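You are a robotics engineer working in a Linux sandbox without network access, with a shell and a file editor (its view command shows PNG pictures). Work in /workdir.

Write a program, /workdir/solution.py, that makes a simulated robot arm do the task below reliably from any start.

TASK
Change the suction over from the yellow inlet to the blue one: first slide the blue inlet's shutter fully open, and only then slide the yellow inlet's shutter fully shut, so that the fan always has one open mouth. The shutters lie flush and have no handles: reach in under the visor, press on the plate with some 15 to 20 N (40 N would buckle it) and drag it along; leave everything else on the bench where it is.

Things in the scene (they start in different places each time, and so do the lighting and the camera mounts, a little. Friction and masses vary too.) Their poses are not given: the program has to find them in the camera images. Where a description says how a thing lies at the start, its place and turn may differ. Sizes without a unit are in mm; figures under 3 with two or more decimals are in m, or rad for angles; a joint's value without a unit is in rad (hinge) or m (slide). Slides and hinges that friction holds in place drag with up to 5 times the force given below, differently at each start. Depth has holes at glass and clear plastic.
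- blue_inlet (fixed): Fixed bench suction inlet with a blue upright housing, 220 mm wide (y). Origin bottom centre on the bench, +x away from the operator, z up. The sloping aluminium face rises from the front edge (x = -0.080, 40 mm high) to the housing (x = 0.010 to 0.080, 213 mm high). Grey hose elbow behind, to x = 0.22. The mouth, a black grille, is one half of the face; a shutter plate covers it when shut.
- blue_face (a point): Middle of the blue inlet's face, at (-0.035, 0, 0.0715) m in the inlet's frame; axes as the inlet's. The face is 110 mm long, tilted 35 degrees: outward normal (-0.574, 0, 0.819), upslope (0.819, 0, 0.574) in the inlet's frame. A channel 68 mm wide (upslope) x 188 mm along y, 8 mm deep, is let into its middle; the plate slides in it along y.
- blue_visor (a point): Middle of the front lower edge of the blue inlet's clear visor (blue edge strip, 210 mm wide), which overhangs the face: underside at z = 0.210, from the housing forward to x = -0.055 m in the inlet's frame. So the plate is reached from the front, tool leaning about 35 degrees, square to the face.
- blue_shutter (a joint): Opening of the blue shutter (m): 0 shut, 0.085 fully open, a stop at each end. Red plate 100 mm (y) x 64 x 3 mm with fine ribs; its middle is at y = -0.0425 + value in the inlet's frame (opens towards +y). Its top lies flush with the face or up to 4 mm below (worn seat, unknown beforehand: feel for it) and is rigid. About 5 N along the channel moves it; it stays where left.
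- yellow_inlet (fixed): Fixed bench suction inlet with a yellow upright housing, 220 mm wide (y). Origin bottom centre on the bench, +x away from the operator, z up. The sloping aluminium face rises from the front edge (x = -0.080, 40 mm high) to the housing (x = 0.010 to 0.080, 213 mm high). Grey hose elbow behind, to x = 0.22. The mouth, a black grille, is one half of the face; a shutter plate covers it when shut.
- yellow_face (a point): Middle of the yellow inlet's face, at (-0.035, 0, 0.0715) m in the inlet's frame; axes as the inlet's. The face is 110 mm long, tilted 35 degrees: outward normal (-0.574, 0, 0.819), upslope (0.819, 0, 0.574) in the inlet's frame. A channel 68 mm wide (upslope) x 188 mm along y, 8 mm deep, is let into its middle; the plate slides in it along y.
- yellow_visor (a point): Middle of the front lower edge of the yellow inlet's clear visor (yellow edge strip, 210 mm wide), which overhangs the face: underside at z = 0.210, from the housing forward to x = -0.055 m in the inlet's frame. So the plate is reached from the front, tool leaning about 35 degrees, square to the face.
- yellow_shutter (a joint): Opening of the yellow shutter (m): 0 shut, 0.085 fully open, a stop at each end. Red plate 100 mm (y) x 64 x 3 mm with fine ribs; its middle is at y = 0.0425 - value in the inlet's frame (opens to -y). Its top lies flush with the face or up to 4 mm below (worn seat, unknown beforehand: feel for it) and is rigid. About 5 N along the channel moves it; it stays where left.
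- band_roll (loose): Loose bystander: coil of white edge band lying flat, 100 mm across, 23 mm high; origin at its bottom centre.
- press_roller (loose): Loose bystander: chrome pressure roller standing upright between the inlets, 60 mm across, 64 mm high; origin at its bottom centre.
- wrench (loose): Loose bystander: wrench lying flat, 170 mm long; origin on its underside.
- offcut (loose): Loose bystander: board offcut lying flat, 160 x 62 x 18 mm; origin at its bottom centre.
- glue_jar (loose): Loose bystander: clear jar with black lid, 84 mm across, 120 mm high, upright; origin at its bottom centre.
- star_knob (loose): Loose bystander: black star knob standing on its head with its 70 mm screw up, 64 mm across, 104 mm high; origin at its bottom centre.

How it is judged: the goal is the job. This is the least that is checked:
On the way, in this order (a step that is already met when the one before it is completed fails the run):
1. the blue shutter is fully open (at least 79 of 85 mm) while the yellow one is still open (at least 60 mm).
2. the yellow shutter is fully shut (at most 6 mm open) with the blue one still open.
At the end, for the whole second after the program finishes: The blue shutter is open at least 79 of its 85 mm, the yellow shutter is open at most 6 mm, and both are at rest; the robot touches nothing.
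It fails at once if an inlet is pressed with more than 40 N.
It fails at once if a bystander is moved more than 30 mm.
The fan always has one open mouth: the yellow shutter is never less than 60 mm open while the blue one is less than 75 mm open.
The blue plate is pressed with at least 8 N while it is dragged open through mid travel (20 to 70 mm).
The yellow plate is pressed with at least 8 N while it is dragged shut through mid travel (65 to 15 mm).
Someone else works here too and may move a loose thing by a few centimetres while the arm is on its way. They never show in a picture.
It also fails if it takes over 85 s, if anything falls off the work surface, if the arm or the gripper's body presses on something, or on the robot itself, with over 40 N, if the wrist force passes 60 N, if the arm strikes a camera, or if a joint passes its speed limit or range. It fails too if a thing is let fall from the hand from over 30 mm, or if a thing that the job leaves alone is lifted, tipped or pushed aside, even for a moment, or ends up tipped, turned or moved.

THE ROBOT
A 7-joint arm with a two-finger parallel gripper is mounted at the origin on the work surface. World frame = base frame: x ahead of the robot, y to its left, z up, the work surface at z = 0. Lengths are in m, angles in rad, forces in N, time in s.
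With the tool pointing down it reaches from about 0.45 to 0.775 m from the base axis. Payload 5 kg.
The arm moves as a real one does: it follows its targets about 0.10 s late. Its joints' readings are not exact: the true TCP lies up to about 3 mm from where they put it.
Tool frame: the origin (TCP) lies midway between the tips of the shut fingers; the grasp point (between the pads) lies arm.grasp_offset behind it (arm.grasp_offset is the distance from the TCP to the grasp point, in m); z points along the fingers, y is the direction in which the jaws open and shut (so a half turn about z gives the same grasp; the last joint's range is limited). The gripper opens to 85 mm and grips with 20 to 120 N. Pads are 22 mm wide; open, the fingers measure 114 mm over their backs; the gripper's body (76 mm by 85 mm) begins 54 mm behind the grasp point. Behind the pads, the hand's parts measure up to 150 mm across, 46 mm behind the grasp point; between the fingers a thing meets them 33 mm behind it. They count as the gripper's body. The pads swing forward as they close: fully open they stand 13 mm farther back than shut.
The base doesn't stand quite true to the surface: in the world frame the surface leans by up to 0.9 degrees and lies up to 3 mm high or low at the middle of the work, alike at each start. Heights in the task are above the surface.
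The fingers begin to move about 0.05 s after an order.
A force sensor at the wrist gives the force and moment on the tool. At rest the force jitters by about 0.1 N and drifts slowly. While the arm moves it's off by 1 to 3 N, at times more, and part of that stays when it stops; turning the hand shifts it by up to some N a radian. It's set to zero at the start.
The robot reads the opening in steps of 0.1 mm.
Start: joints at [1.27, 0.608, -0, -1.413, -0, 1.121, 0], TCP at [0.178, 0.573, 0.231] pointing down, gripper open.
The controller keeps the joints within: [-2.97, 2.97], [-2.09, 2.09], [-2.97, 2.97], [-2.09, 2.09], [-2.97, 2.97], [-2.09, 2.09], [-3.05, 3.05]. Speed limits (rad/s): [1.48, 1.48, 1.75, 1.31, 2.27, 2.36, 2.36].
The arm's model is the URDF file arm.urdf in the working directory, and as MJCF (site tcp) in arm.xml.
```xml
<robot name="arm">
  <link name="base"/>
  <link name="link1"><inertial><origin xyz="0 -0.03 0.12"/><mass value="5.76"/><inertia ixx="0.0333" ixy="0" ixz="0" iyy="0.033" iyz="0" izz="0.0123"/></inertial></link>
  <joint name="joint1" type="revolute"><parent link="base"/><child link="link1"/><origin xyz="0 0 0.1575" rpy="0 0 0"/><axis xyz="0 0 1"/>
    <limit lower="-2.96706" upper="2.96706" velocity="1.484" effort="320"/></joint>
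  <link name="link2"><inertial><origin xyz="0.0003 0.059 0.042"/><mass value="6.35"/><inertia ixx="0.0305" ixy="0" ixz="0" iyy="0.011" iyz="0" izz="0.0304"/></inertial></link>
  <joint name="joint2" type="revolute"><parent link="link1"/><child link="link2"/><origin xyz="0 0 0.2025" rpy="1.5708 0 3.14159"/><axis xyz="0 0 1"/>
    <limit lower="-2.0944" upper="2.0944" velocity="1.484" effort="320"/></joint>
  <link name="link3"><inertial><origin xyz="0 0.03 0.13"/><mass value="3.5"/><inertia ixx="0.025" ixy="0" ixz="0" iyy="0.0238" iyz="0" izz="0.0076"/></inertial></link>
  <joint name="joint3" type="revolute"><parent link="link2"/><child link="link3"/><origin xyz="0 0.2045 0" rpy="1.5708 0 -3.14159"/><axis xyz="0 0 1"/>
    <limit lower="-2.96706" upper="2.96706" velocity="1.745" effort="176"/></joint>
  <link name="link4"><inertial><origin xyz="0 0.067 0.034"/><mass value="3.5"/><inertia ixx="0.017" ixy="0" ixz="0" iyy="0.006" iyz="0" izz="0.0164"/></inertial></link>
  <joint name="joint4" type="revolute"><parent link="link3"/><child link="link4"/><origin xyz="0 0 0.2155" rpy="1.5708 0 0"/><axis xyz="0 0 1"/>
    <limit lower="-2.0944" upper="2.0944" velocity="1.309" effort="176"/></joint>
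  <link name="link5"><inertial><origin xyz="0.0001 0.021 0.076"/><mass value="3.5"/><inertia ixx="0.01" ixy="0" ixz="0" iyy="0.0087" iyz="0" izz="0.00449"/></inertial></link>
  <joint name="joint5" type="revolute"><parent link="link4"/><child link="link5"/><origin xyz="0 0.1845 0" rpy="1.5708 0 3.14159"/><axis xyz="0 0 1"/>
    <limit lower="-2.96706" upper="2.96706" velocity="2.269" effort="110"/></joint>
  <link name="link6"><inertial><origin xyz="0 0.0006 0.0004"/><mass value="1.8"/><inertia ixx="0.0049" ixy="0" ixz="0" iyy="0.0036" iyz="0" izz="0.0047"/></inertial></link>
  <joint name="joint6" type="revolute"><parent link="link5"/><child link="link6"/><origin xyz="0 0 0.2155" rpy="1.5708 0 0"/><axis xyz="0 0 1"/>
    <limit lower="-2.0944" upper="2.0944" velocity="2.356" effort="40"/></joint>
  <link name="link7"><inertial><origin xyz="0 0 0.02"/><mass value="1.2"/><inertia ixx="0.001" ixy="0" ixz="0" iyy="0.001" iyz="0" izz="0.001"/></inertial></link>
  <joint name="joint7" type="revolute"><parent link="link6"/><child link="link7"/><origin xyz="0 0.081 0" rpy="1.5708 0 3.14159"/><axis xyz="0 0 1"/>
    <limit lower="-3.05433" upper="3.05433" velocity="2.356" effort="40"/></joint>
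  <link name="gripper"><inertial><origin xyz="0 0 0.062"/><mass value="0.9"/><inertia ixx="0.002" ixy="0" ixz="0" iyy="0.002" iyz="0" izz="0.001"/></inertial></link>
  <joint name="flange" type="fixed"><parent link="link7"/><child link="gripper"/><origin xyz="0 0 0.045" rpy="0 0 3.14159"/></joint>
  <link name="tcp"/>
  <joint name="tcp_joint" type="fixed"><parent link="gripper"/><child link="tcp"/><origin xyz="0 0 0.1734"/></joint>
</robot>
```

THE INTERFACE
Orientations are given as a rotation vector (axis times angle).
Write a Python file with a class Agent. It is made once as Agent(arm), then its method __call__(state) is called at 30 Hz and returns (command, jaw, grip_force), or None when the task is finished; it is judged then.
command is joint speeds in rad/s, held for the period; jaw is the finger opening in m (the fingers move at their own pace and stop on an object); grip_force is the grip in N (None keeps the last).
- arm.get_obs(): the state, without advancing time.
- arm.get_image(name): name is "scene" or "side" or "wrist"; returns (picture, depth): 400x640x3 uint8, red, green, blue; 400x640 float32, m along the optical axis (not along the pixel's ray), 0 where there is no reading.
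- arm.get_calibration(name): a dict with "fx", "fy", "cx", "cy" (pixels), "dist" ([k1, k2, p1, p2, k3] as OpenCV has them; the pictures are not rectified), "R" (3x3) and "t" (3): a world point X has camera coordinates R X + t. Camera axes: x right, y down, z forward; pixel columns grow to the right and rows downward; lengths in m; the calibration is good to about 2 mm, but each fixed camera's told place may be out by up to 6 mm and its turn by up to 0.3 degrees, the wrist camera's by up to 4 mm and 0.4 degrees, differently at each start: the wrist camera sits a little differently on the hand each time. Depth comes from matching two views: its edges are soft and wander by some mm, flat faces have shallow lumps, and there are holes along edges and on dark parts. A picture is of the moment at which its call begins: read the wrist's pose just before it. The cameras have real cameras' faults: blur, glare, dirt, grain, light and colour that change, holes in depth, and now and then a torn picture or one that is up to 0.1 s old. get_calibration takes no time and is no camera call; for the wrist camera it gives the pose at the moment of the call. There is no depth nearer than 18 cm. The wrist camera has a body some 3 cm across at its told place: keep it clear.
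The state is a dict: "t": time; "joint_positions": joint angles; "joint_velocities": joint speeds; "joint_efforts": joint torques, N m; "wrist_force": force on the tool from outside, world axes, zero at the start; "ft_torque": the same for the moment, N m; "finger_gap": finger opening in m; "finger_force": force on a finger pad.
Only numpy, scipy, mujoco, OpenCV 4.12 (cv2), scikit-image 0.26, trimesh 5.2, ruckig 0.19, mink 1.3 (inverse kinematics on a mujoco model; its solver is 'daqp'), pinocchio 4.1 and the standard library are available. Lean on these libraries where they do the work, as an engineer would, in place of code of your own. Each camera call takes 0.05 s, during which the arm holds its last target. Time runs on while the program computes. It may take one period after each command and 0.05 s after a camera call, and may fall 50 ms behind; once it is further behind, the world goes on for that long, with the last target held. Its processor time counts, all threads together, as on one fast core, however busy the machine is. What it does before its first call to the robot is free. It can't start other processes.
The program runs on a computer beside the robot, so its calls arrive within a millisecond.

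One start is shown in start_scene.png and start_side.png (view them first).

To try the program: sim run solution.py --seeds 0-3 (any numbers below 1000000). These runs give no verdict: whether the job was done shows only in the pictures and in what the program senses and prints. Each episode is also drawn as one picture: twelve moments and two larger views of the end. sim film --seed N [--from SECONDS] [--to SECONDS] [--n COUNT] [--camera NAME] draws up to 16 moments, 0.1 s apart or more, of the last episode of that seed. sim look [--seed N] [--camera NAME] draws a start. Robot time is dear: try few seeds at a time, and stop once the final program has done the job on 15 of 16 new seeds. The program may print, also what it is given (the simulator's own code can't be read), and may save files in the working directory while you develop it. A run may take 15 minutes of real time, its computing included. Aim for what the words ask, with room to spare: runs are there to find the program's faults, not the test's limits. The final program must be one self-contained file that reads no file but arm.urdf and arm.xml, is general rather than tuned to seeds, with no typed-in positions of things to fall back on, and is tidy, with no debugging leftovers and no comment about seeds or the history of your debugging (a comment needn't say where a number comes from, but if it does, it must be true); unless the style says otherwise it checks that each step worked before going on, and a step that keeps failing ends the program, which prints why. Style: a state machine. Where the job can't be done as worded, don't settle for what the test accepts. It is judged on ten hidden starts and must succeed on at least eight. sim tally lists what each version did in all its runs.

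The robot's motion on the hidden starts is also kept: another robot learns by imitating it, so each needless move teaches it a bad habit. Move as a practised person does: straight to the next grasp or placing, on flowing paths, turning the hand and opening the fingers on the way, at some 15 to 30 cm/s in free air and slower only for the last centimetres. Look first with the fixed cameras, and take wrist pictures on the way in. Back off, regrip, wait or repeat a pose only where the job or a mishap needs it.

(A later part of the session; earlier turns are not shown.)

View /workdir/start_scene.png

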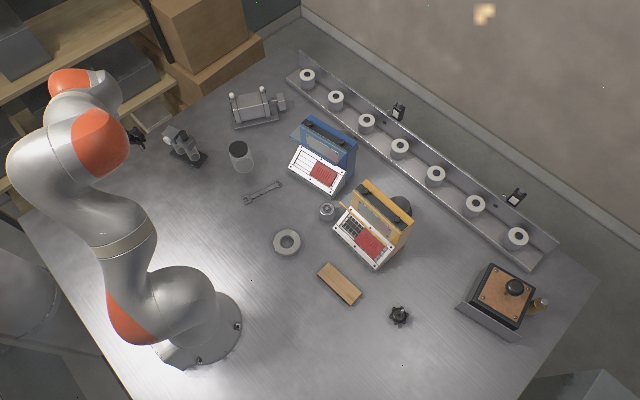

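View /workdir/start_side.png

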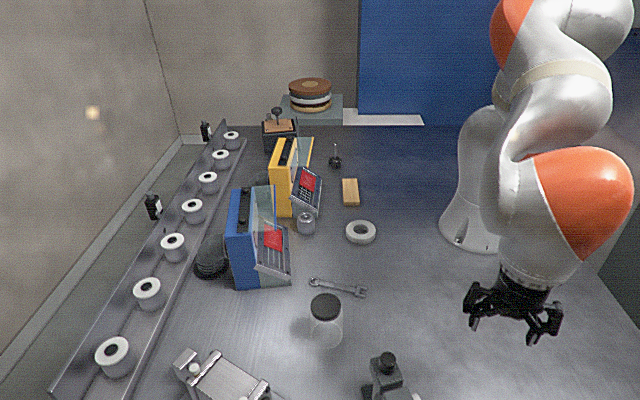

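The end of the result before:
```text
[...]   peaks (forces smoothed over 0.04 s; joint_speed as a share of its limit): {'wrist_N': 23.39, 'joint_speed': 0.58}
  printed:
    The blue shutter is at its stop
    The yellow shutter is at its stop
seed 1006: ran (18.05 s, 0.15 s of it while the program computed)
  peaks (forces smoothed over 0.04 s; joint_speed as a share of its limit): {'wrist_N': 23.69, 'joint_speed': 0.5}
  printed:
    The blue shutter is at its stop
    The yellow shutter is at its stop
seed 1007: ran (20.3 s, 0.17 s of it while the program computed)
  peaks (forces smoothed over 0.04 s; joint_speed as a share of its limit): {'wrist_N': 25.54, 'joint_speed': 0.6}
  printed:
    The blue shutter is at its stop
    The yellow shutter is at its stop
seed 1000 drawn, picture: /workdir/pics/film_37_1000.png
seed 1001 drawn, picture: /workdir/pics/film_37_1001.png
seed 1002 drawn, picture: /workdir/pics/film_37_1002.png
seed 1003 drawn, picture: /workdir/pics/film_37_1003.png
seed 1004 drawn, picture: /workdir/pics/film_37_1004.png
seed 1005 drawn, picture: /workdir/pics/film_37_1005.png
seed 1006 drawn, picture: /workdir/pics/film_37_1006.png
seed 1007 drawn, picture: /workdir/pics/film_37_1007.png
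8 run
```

```bash
cd /workdir; cat > dev/m.py <<'E'
import cv2,numpy as np,glob,sys
o=[]
for f in sorted(glob.glob(sys.argv[1])):
    im=cv2.imread(f);up=lambda a:cv2.resize(a,(400,300),interpolation=cv2.INTER_CUBIC)
    t=np.hstack([up(im[45:195,90:290]),up(im[450+45:450+195,990:1190]),up(im[700:1000,200:600]),up(im[800:1060,720:1066])])
    cv2.putText(t,f[-8:-4],(5,20),0,.7,(0,255,255),2);o.append(t)
for k in (0,1):cv2.imwrite('dev/m%d.png'%k,np.vstack(o[4*k:4*k+4]))
E
python3 dev/m.py 'pics/film_37_*.png'
```

View /workdir/dev/m0.png

View /workdir/dev/m1.png

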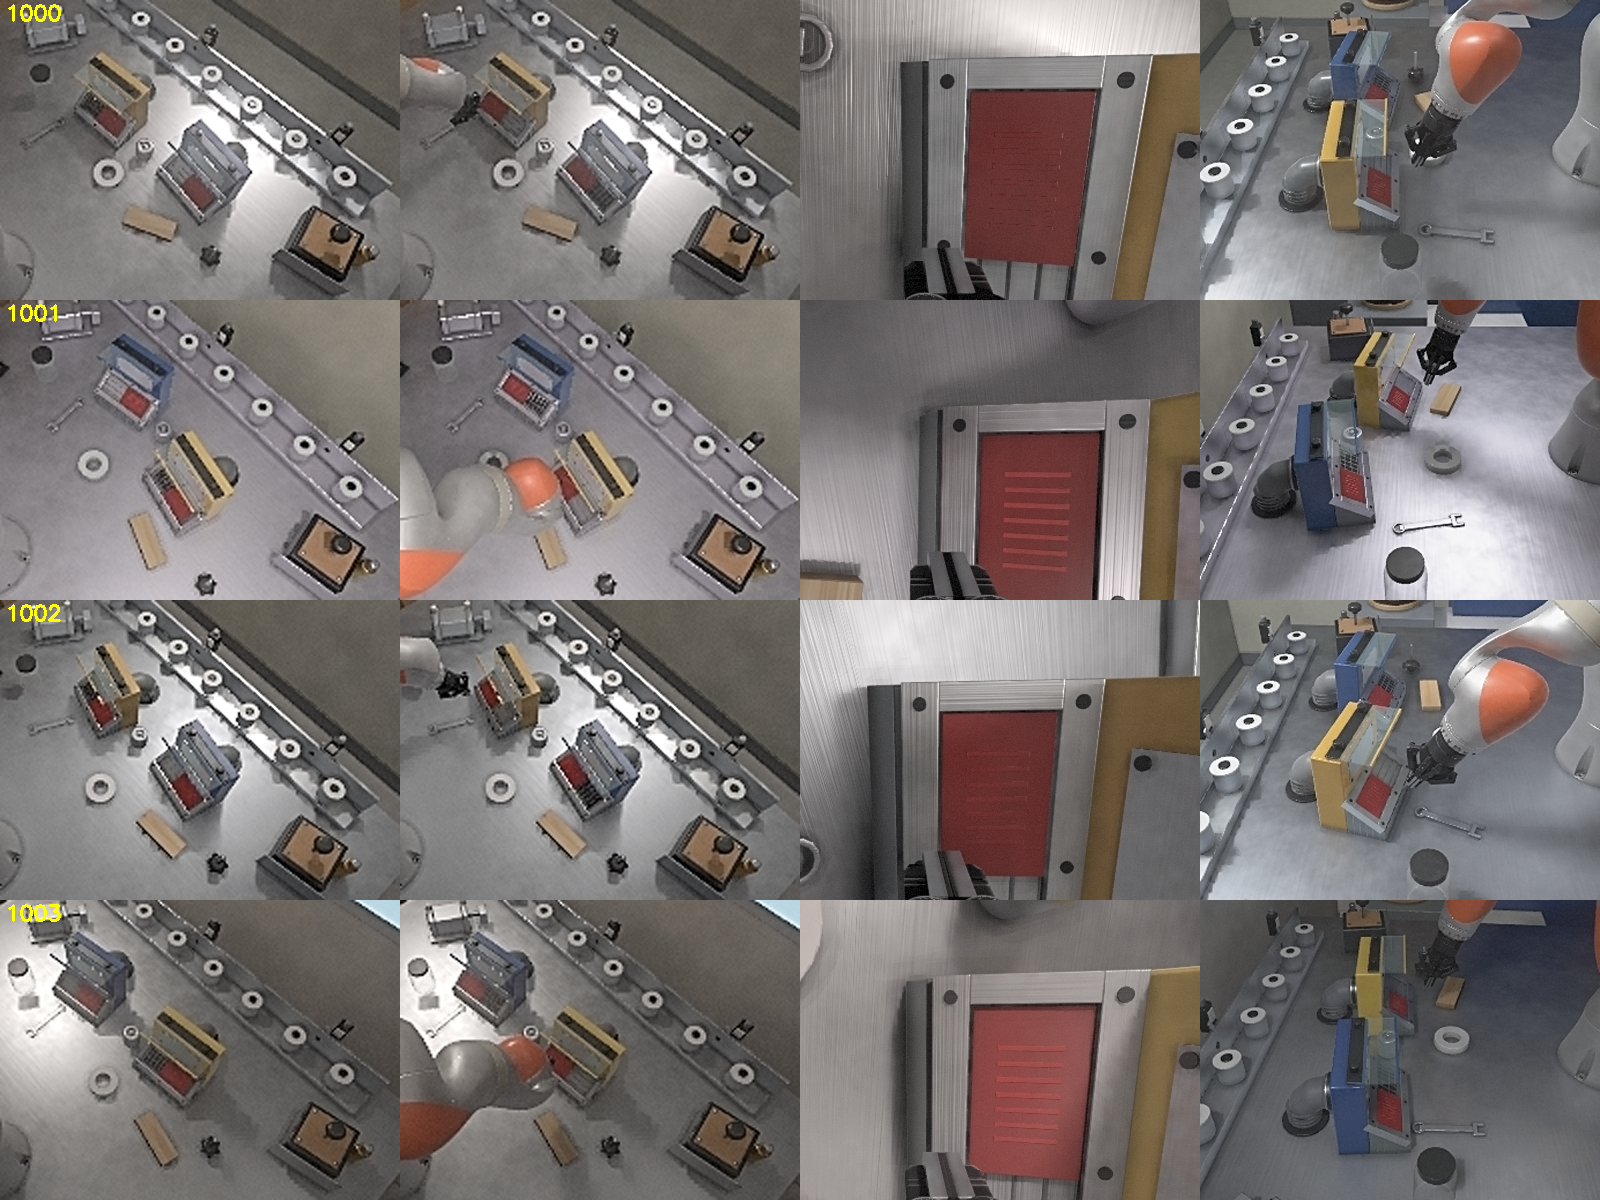

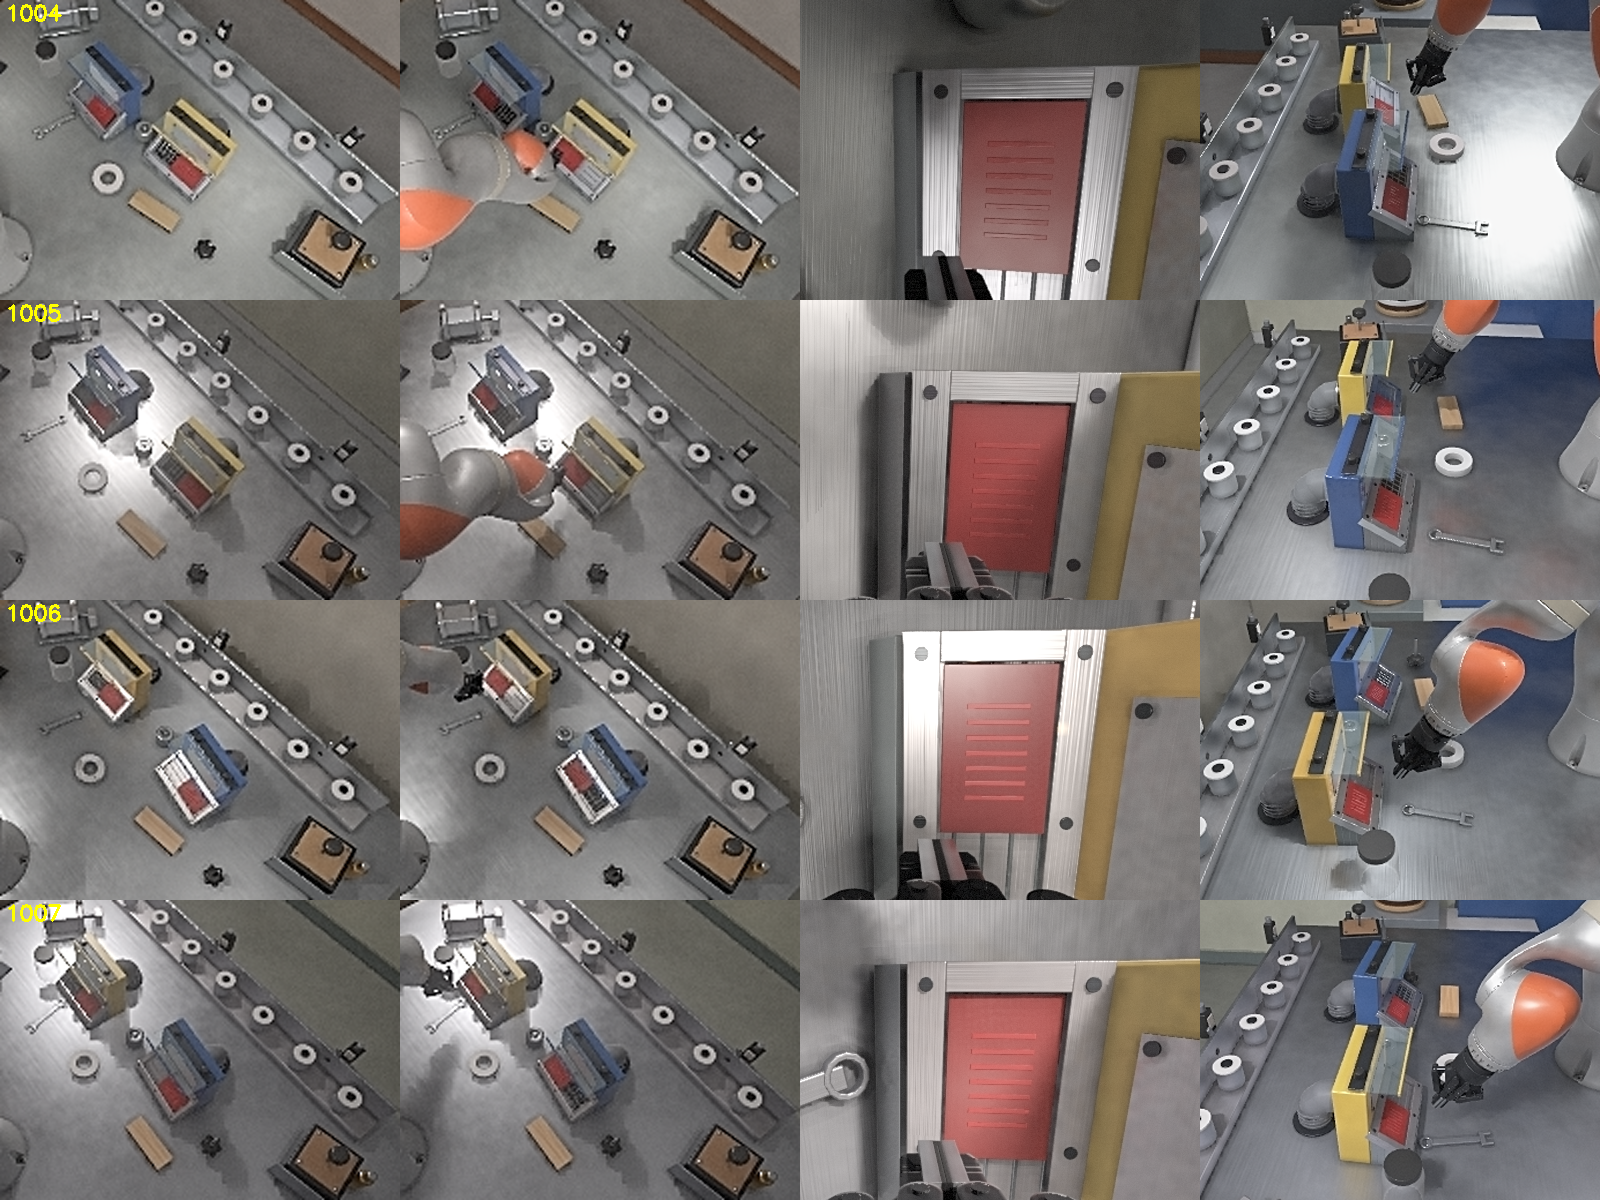

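```bash
cd /workdir; sim run solution.py --seeds 1008-1015 | grep -v drawn; python3 dev/m.py 'pics/film_*_10[01][890-5].png'; ls pics | tail -9; python3 dev/m.py "pics/$(ls pics | grep _1015 | cut -d_ -f1,2)_*.png"; sim tally solution.py
```

View /workdir/dev/m0.png

View /workdir/dev/m1.png

```text
seed 1008: ran (21.85 s, 0.22 s of it while the program computed)
  peaks (forces smoothed over 0.04 s; joint_speed as a share of its limit): {'wrist_N': 25.12, 'joint_speed': 0.58}
  printed:
    The blue shutter is at its stop
    The yellow shutter is at its stop
seed 1009: ran (18.64 s, 0.31 s of it while the program computed)
  peaks (forces smoothed over 0.04 s; joint_speed as a share of its limit): {'wrist_N': 22.25, 'joint_speed': 0.56}
  printed:
    The blue shutter is at its stop
    The yellow shutter is at its stop
seed 1010: ran (19.47 s, 0.27 s of it while the program computed)
  peaks (forces smoothed over 0.04 s; joint_speed as a share of its limit): {'wrist_N': 25.34, 'joint_speed': 0.6}
  printed:
    The blue shutter is at its stop
    The yellow shutter is at its stop
seed 1011: ran (19.6 s, 0.22 s of it while the program computed)
  peaks (forces smoothed over 0.04 s; joint_speed as a share of its limit): {'wrist_N': 24.69, 'joint_speed': 0.57}
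  printed:
    The blue shutter is at its stop
    The yellow shutter is at its stop
seed 1012: ran (19.93 s, 0.27 s of it while the program computed)
  peaks (forces smoothed over 0.04 s; joint_speed as a share of its limit): {'wrist_N': 25.41, 'joint_speed': 0.52}
  printed:
    The blue shutter is at its stop
    The yellow shutter is at its stop
seed 1013: ran (20.32 s, 0.12 s of it while the program computed)
  peaks (forces smoothed over 0.04 s; joint_speed as a share of its limit): {'wrist_N': 24.86, 'joint_speed': 0.53}
  printed:
    The blue shutter is at its stop
    The yellow shutter is at its stop
seed 1014: ran (20.97 s, 0.23 s of it while the program computed)
  peaks (forces smoothed over 0.04 s; joint_speed as a share of its limit): {'wrist_N': 24.16, 'joint_speed': 0.61}
  printed:
    The blue shutter is at its stop
    The yellow shutter is at its stop
seed 1015: ran (20.38 s, 0.22 s of it while the program computed)
  peaks (forces smoothed over 0.04 s; joint_speed as a share of its limit): {'wrist_N': 24.38, 'joint_speed': 0.58}
  printed:
    The blue shutter is at its stop
    The yellow shutter is at its stop
8 run
film_37_1007.png
film_45_1008.png
film_45_1009.png
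film_45_1010.png
film_45_1011.png
film_45_1012.png
film_45_1013.png
film_45_1014.png
film_45_1015.png
version 1, dev/grab.py: 6 runs, on seeds 0-5; peak wrist force 0 N, highest fall 0 mm, largest shift of a thing to be left alone 0 mm
version 2, dev/grab.py: 12 runs, on seeds 6-17; peak wrist force 0 N, highest fall 0 mm, largest shift of a thing to be left alone 0 mm
version 3, dev/logged.py: 1 runs, on seeds 0; peak wrist force 35 N, highest fall 0 mm, largest shift of a thing to be left alone 0 mm
version 4, dev/logged.py: 2 runs, on seeds 0,4; peak wrist force 27 N, highest fall 0 mm, largest shift of a thing to be left alone 0 mm
version 5, dev/logged.py: 3 runs, on seeds 1-3; peak wrist force 27 N, highest fall 0 mm, largest shift of a thing to be left alone 0 mm
version 6, dev/slip.py: 1 runs, on seeds 4; peak wrist force 25 N, highest fall 0 mm, largest shift of a thing to be left alone 0 mm
version 7, dev/logged.py: 4 runs, on seeds 1,5-6,9; peak wrist force 26 N, highest fall 0 mm, largest shift of a thing to be left alone 0 mm
version 8, solution.py as it stands: 16 runs, on seeds 1000-1015; peak wrist force 26 N, highest fall 0 mm, largest shift of a thing to be left alone 0 mm
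```

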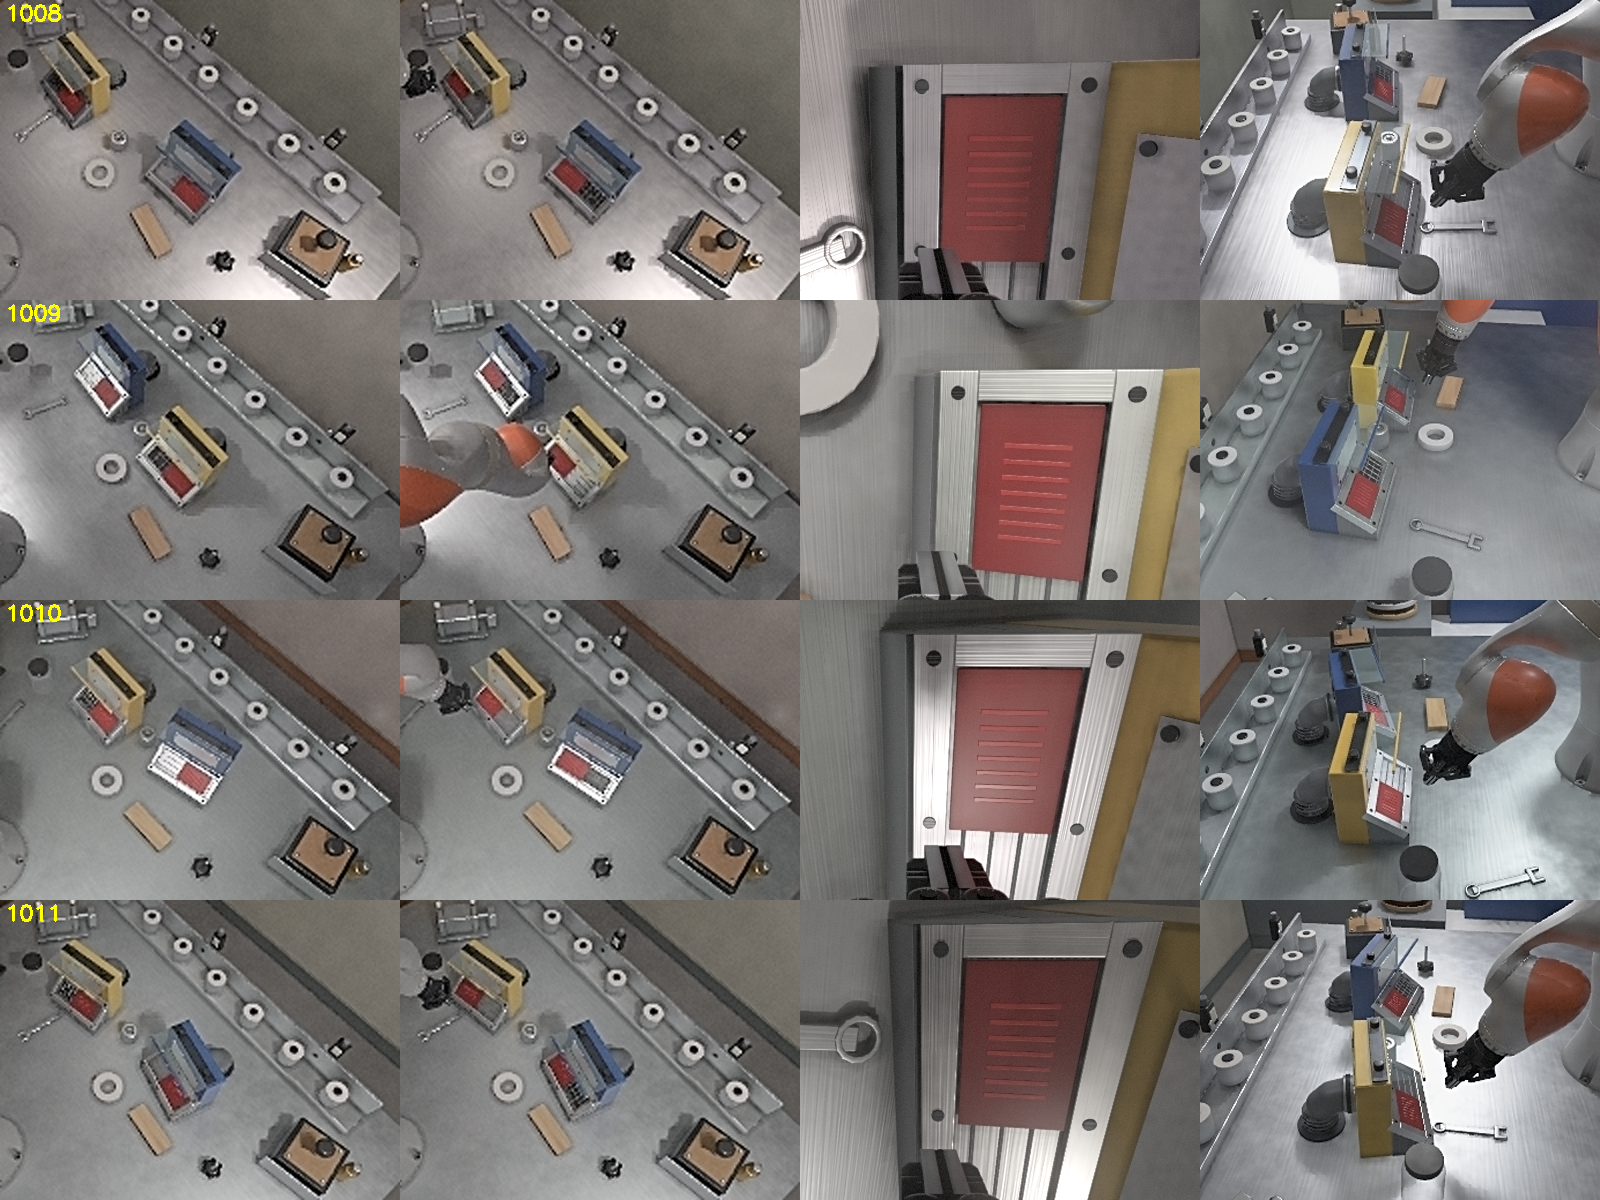

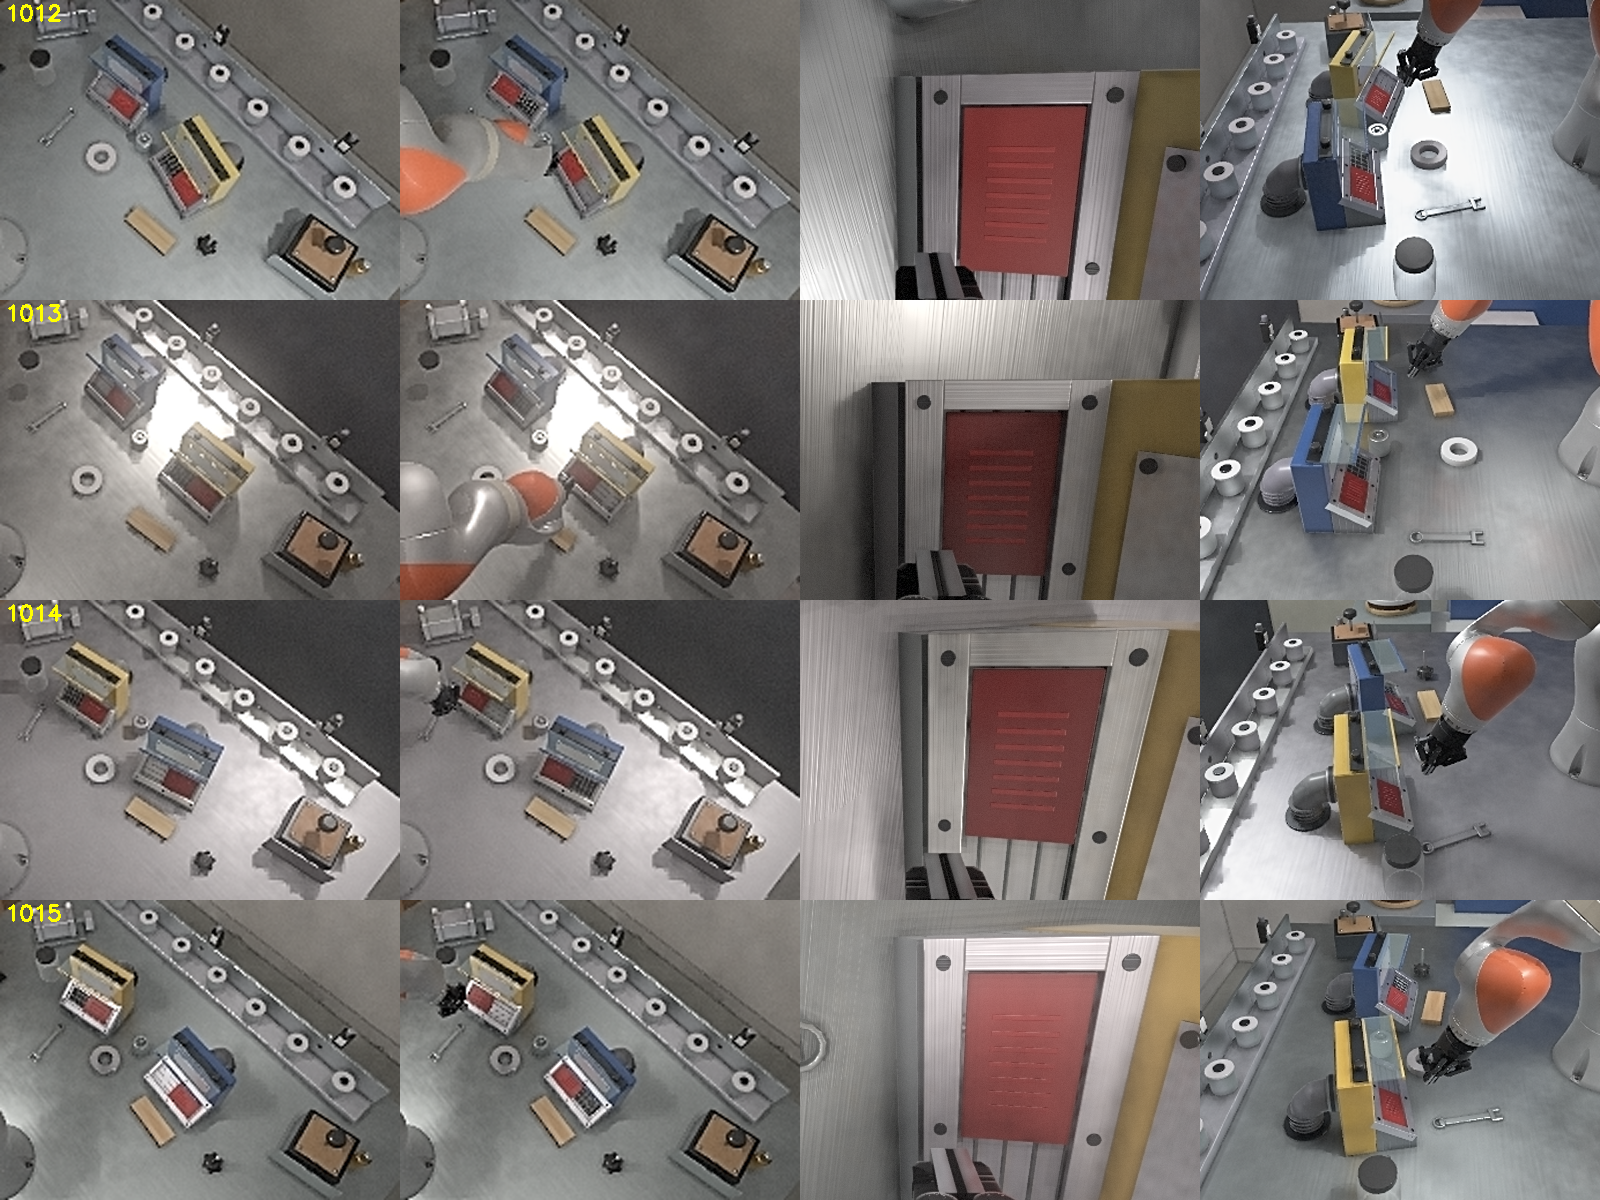

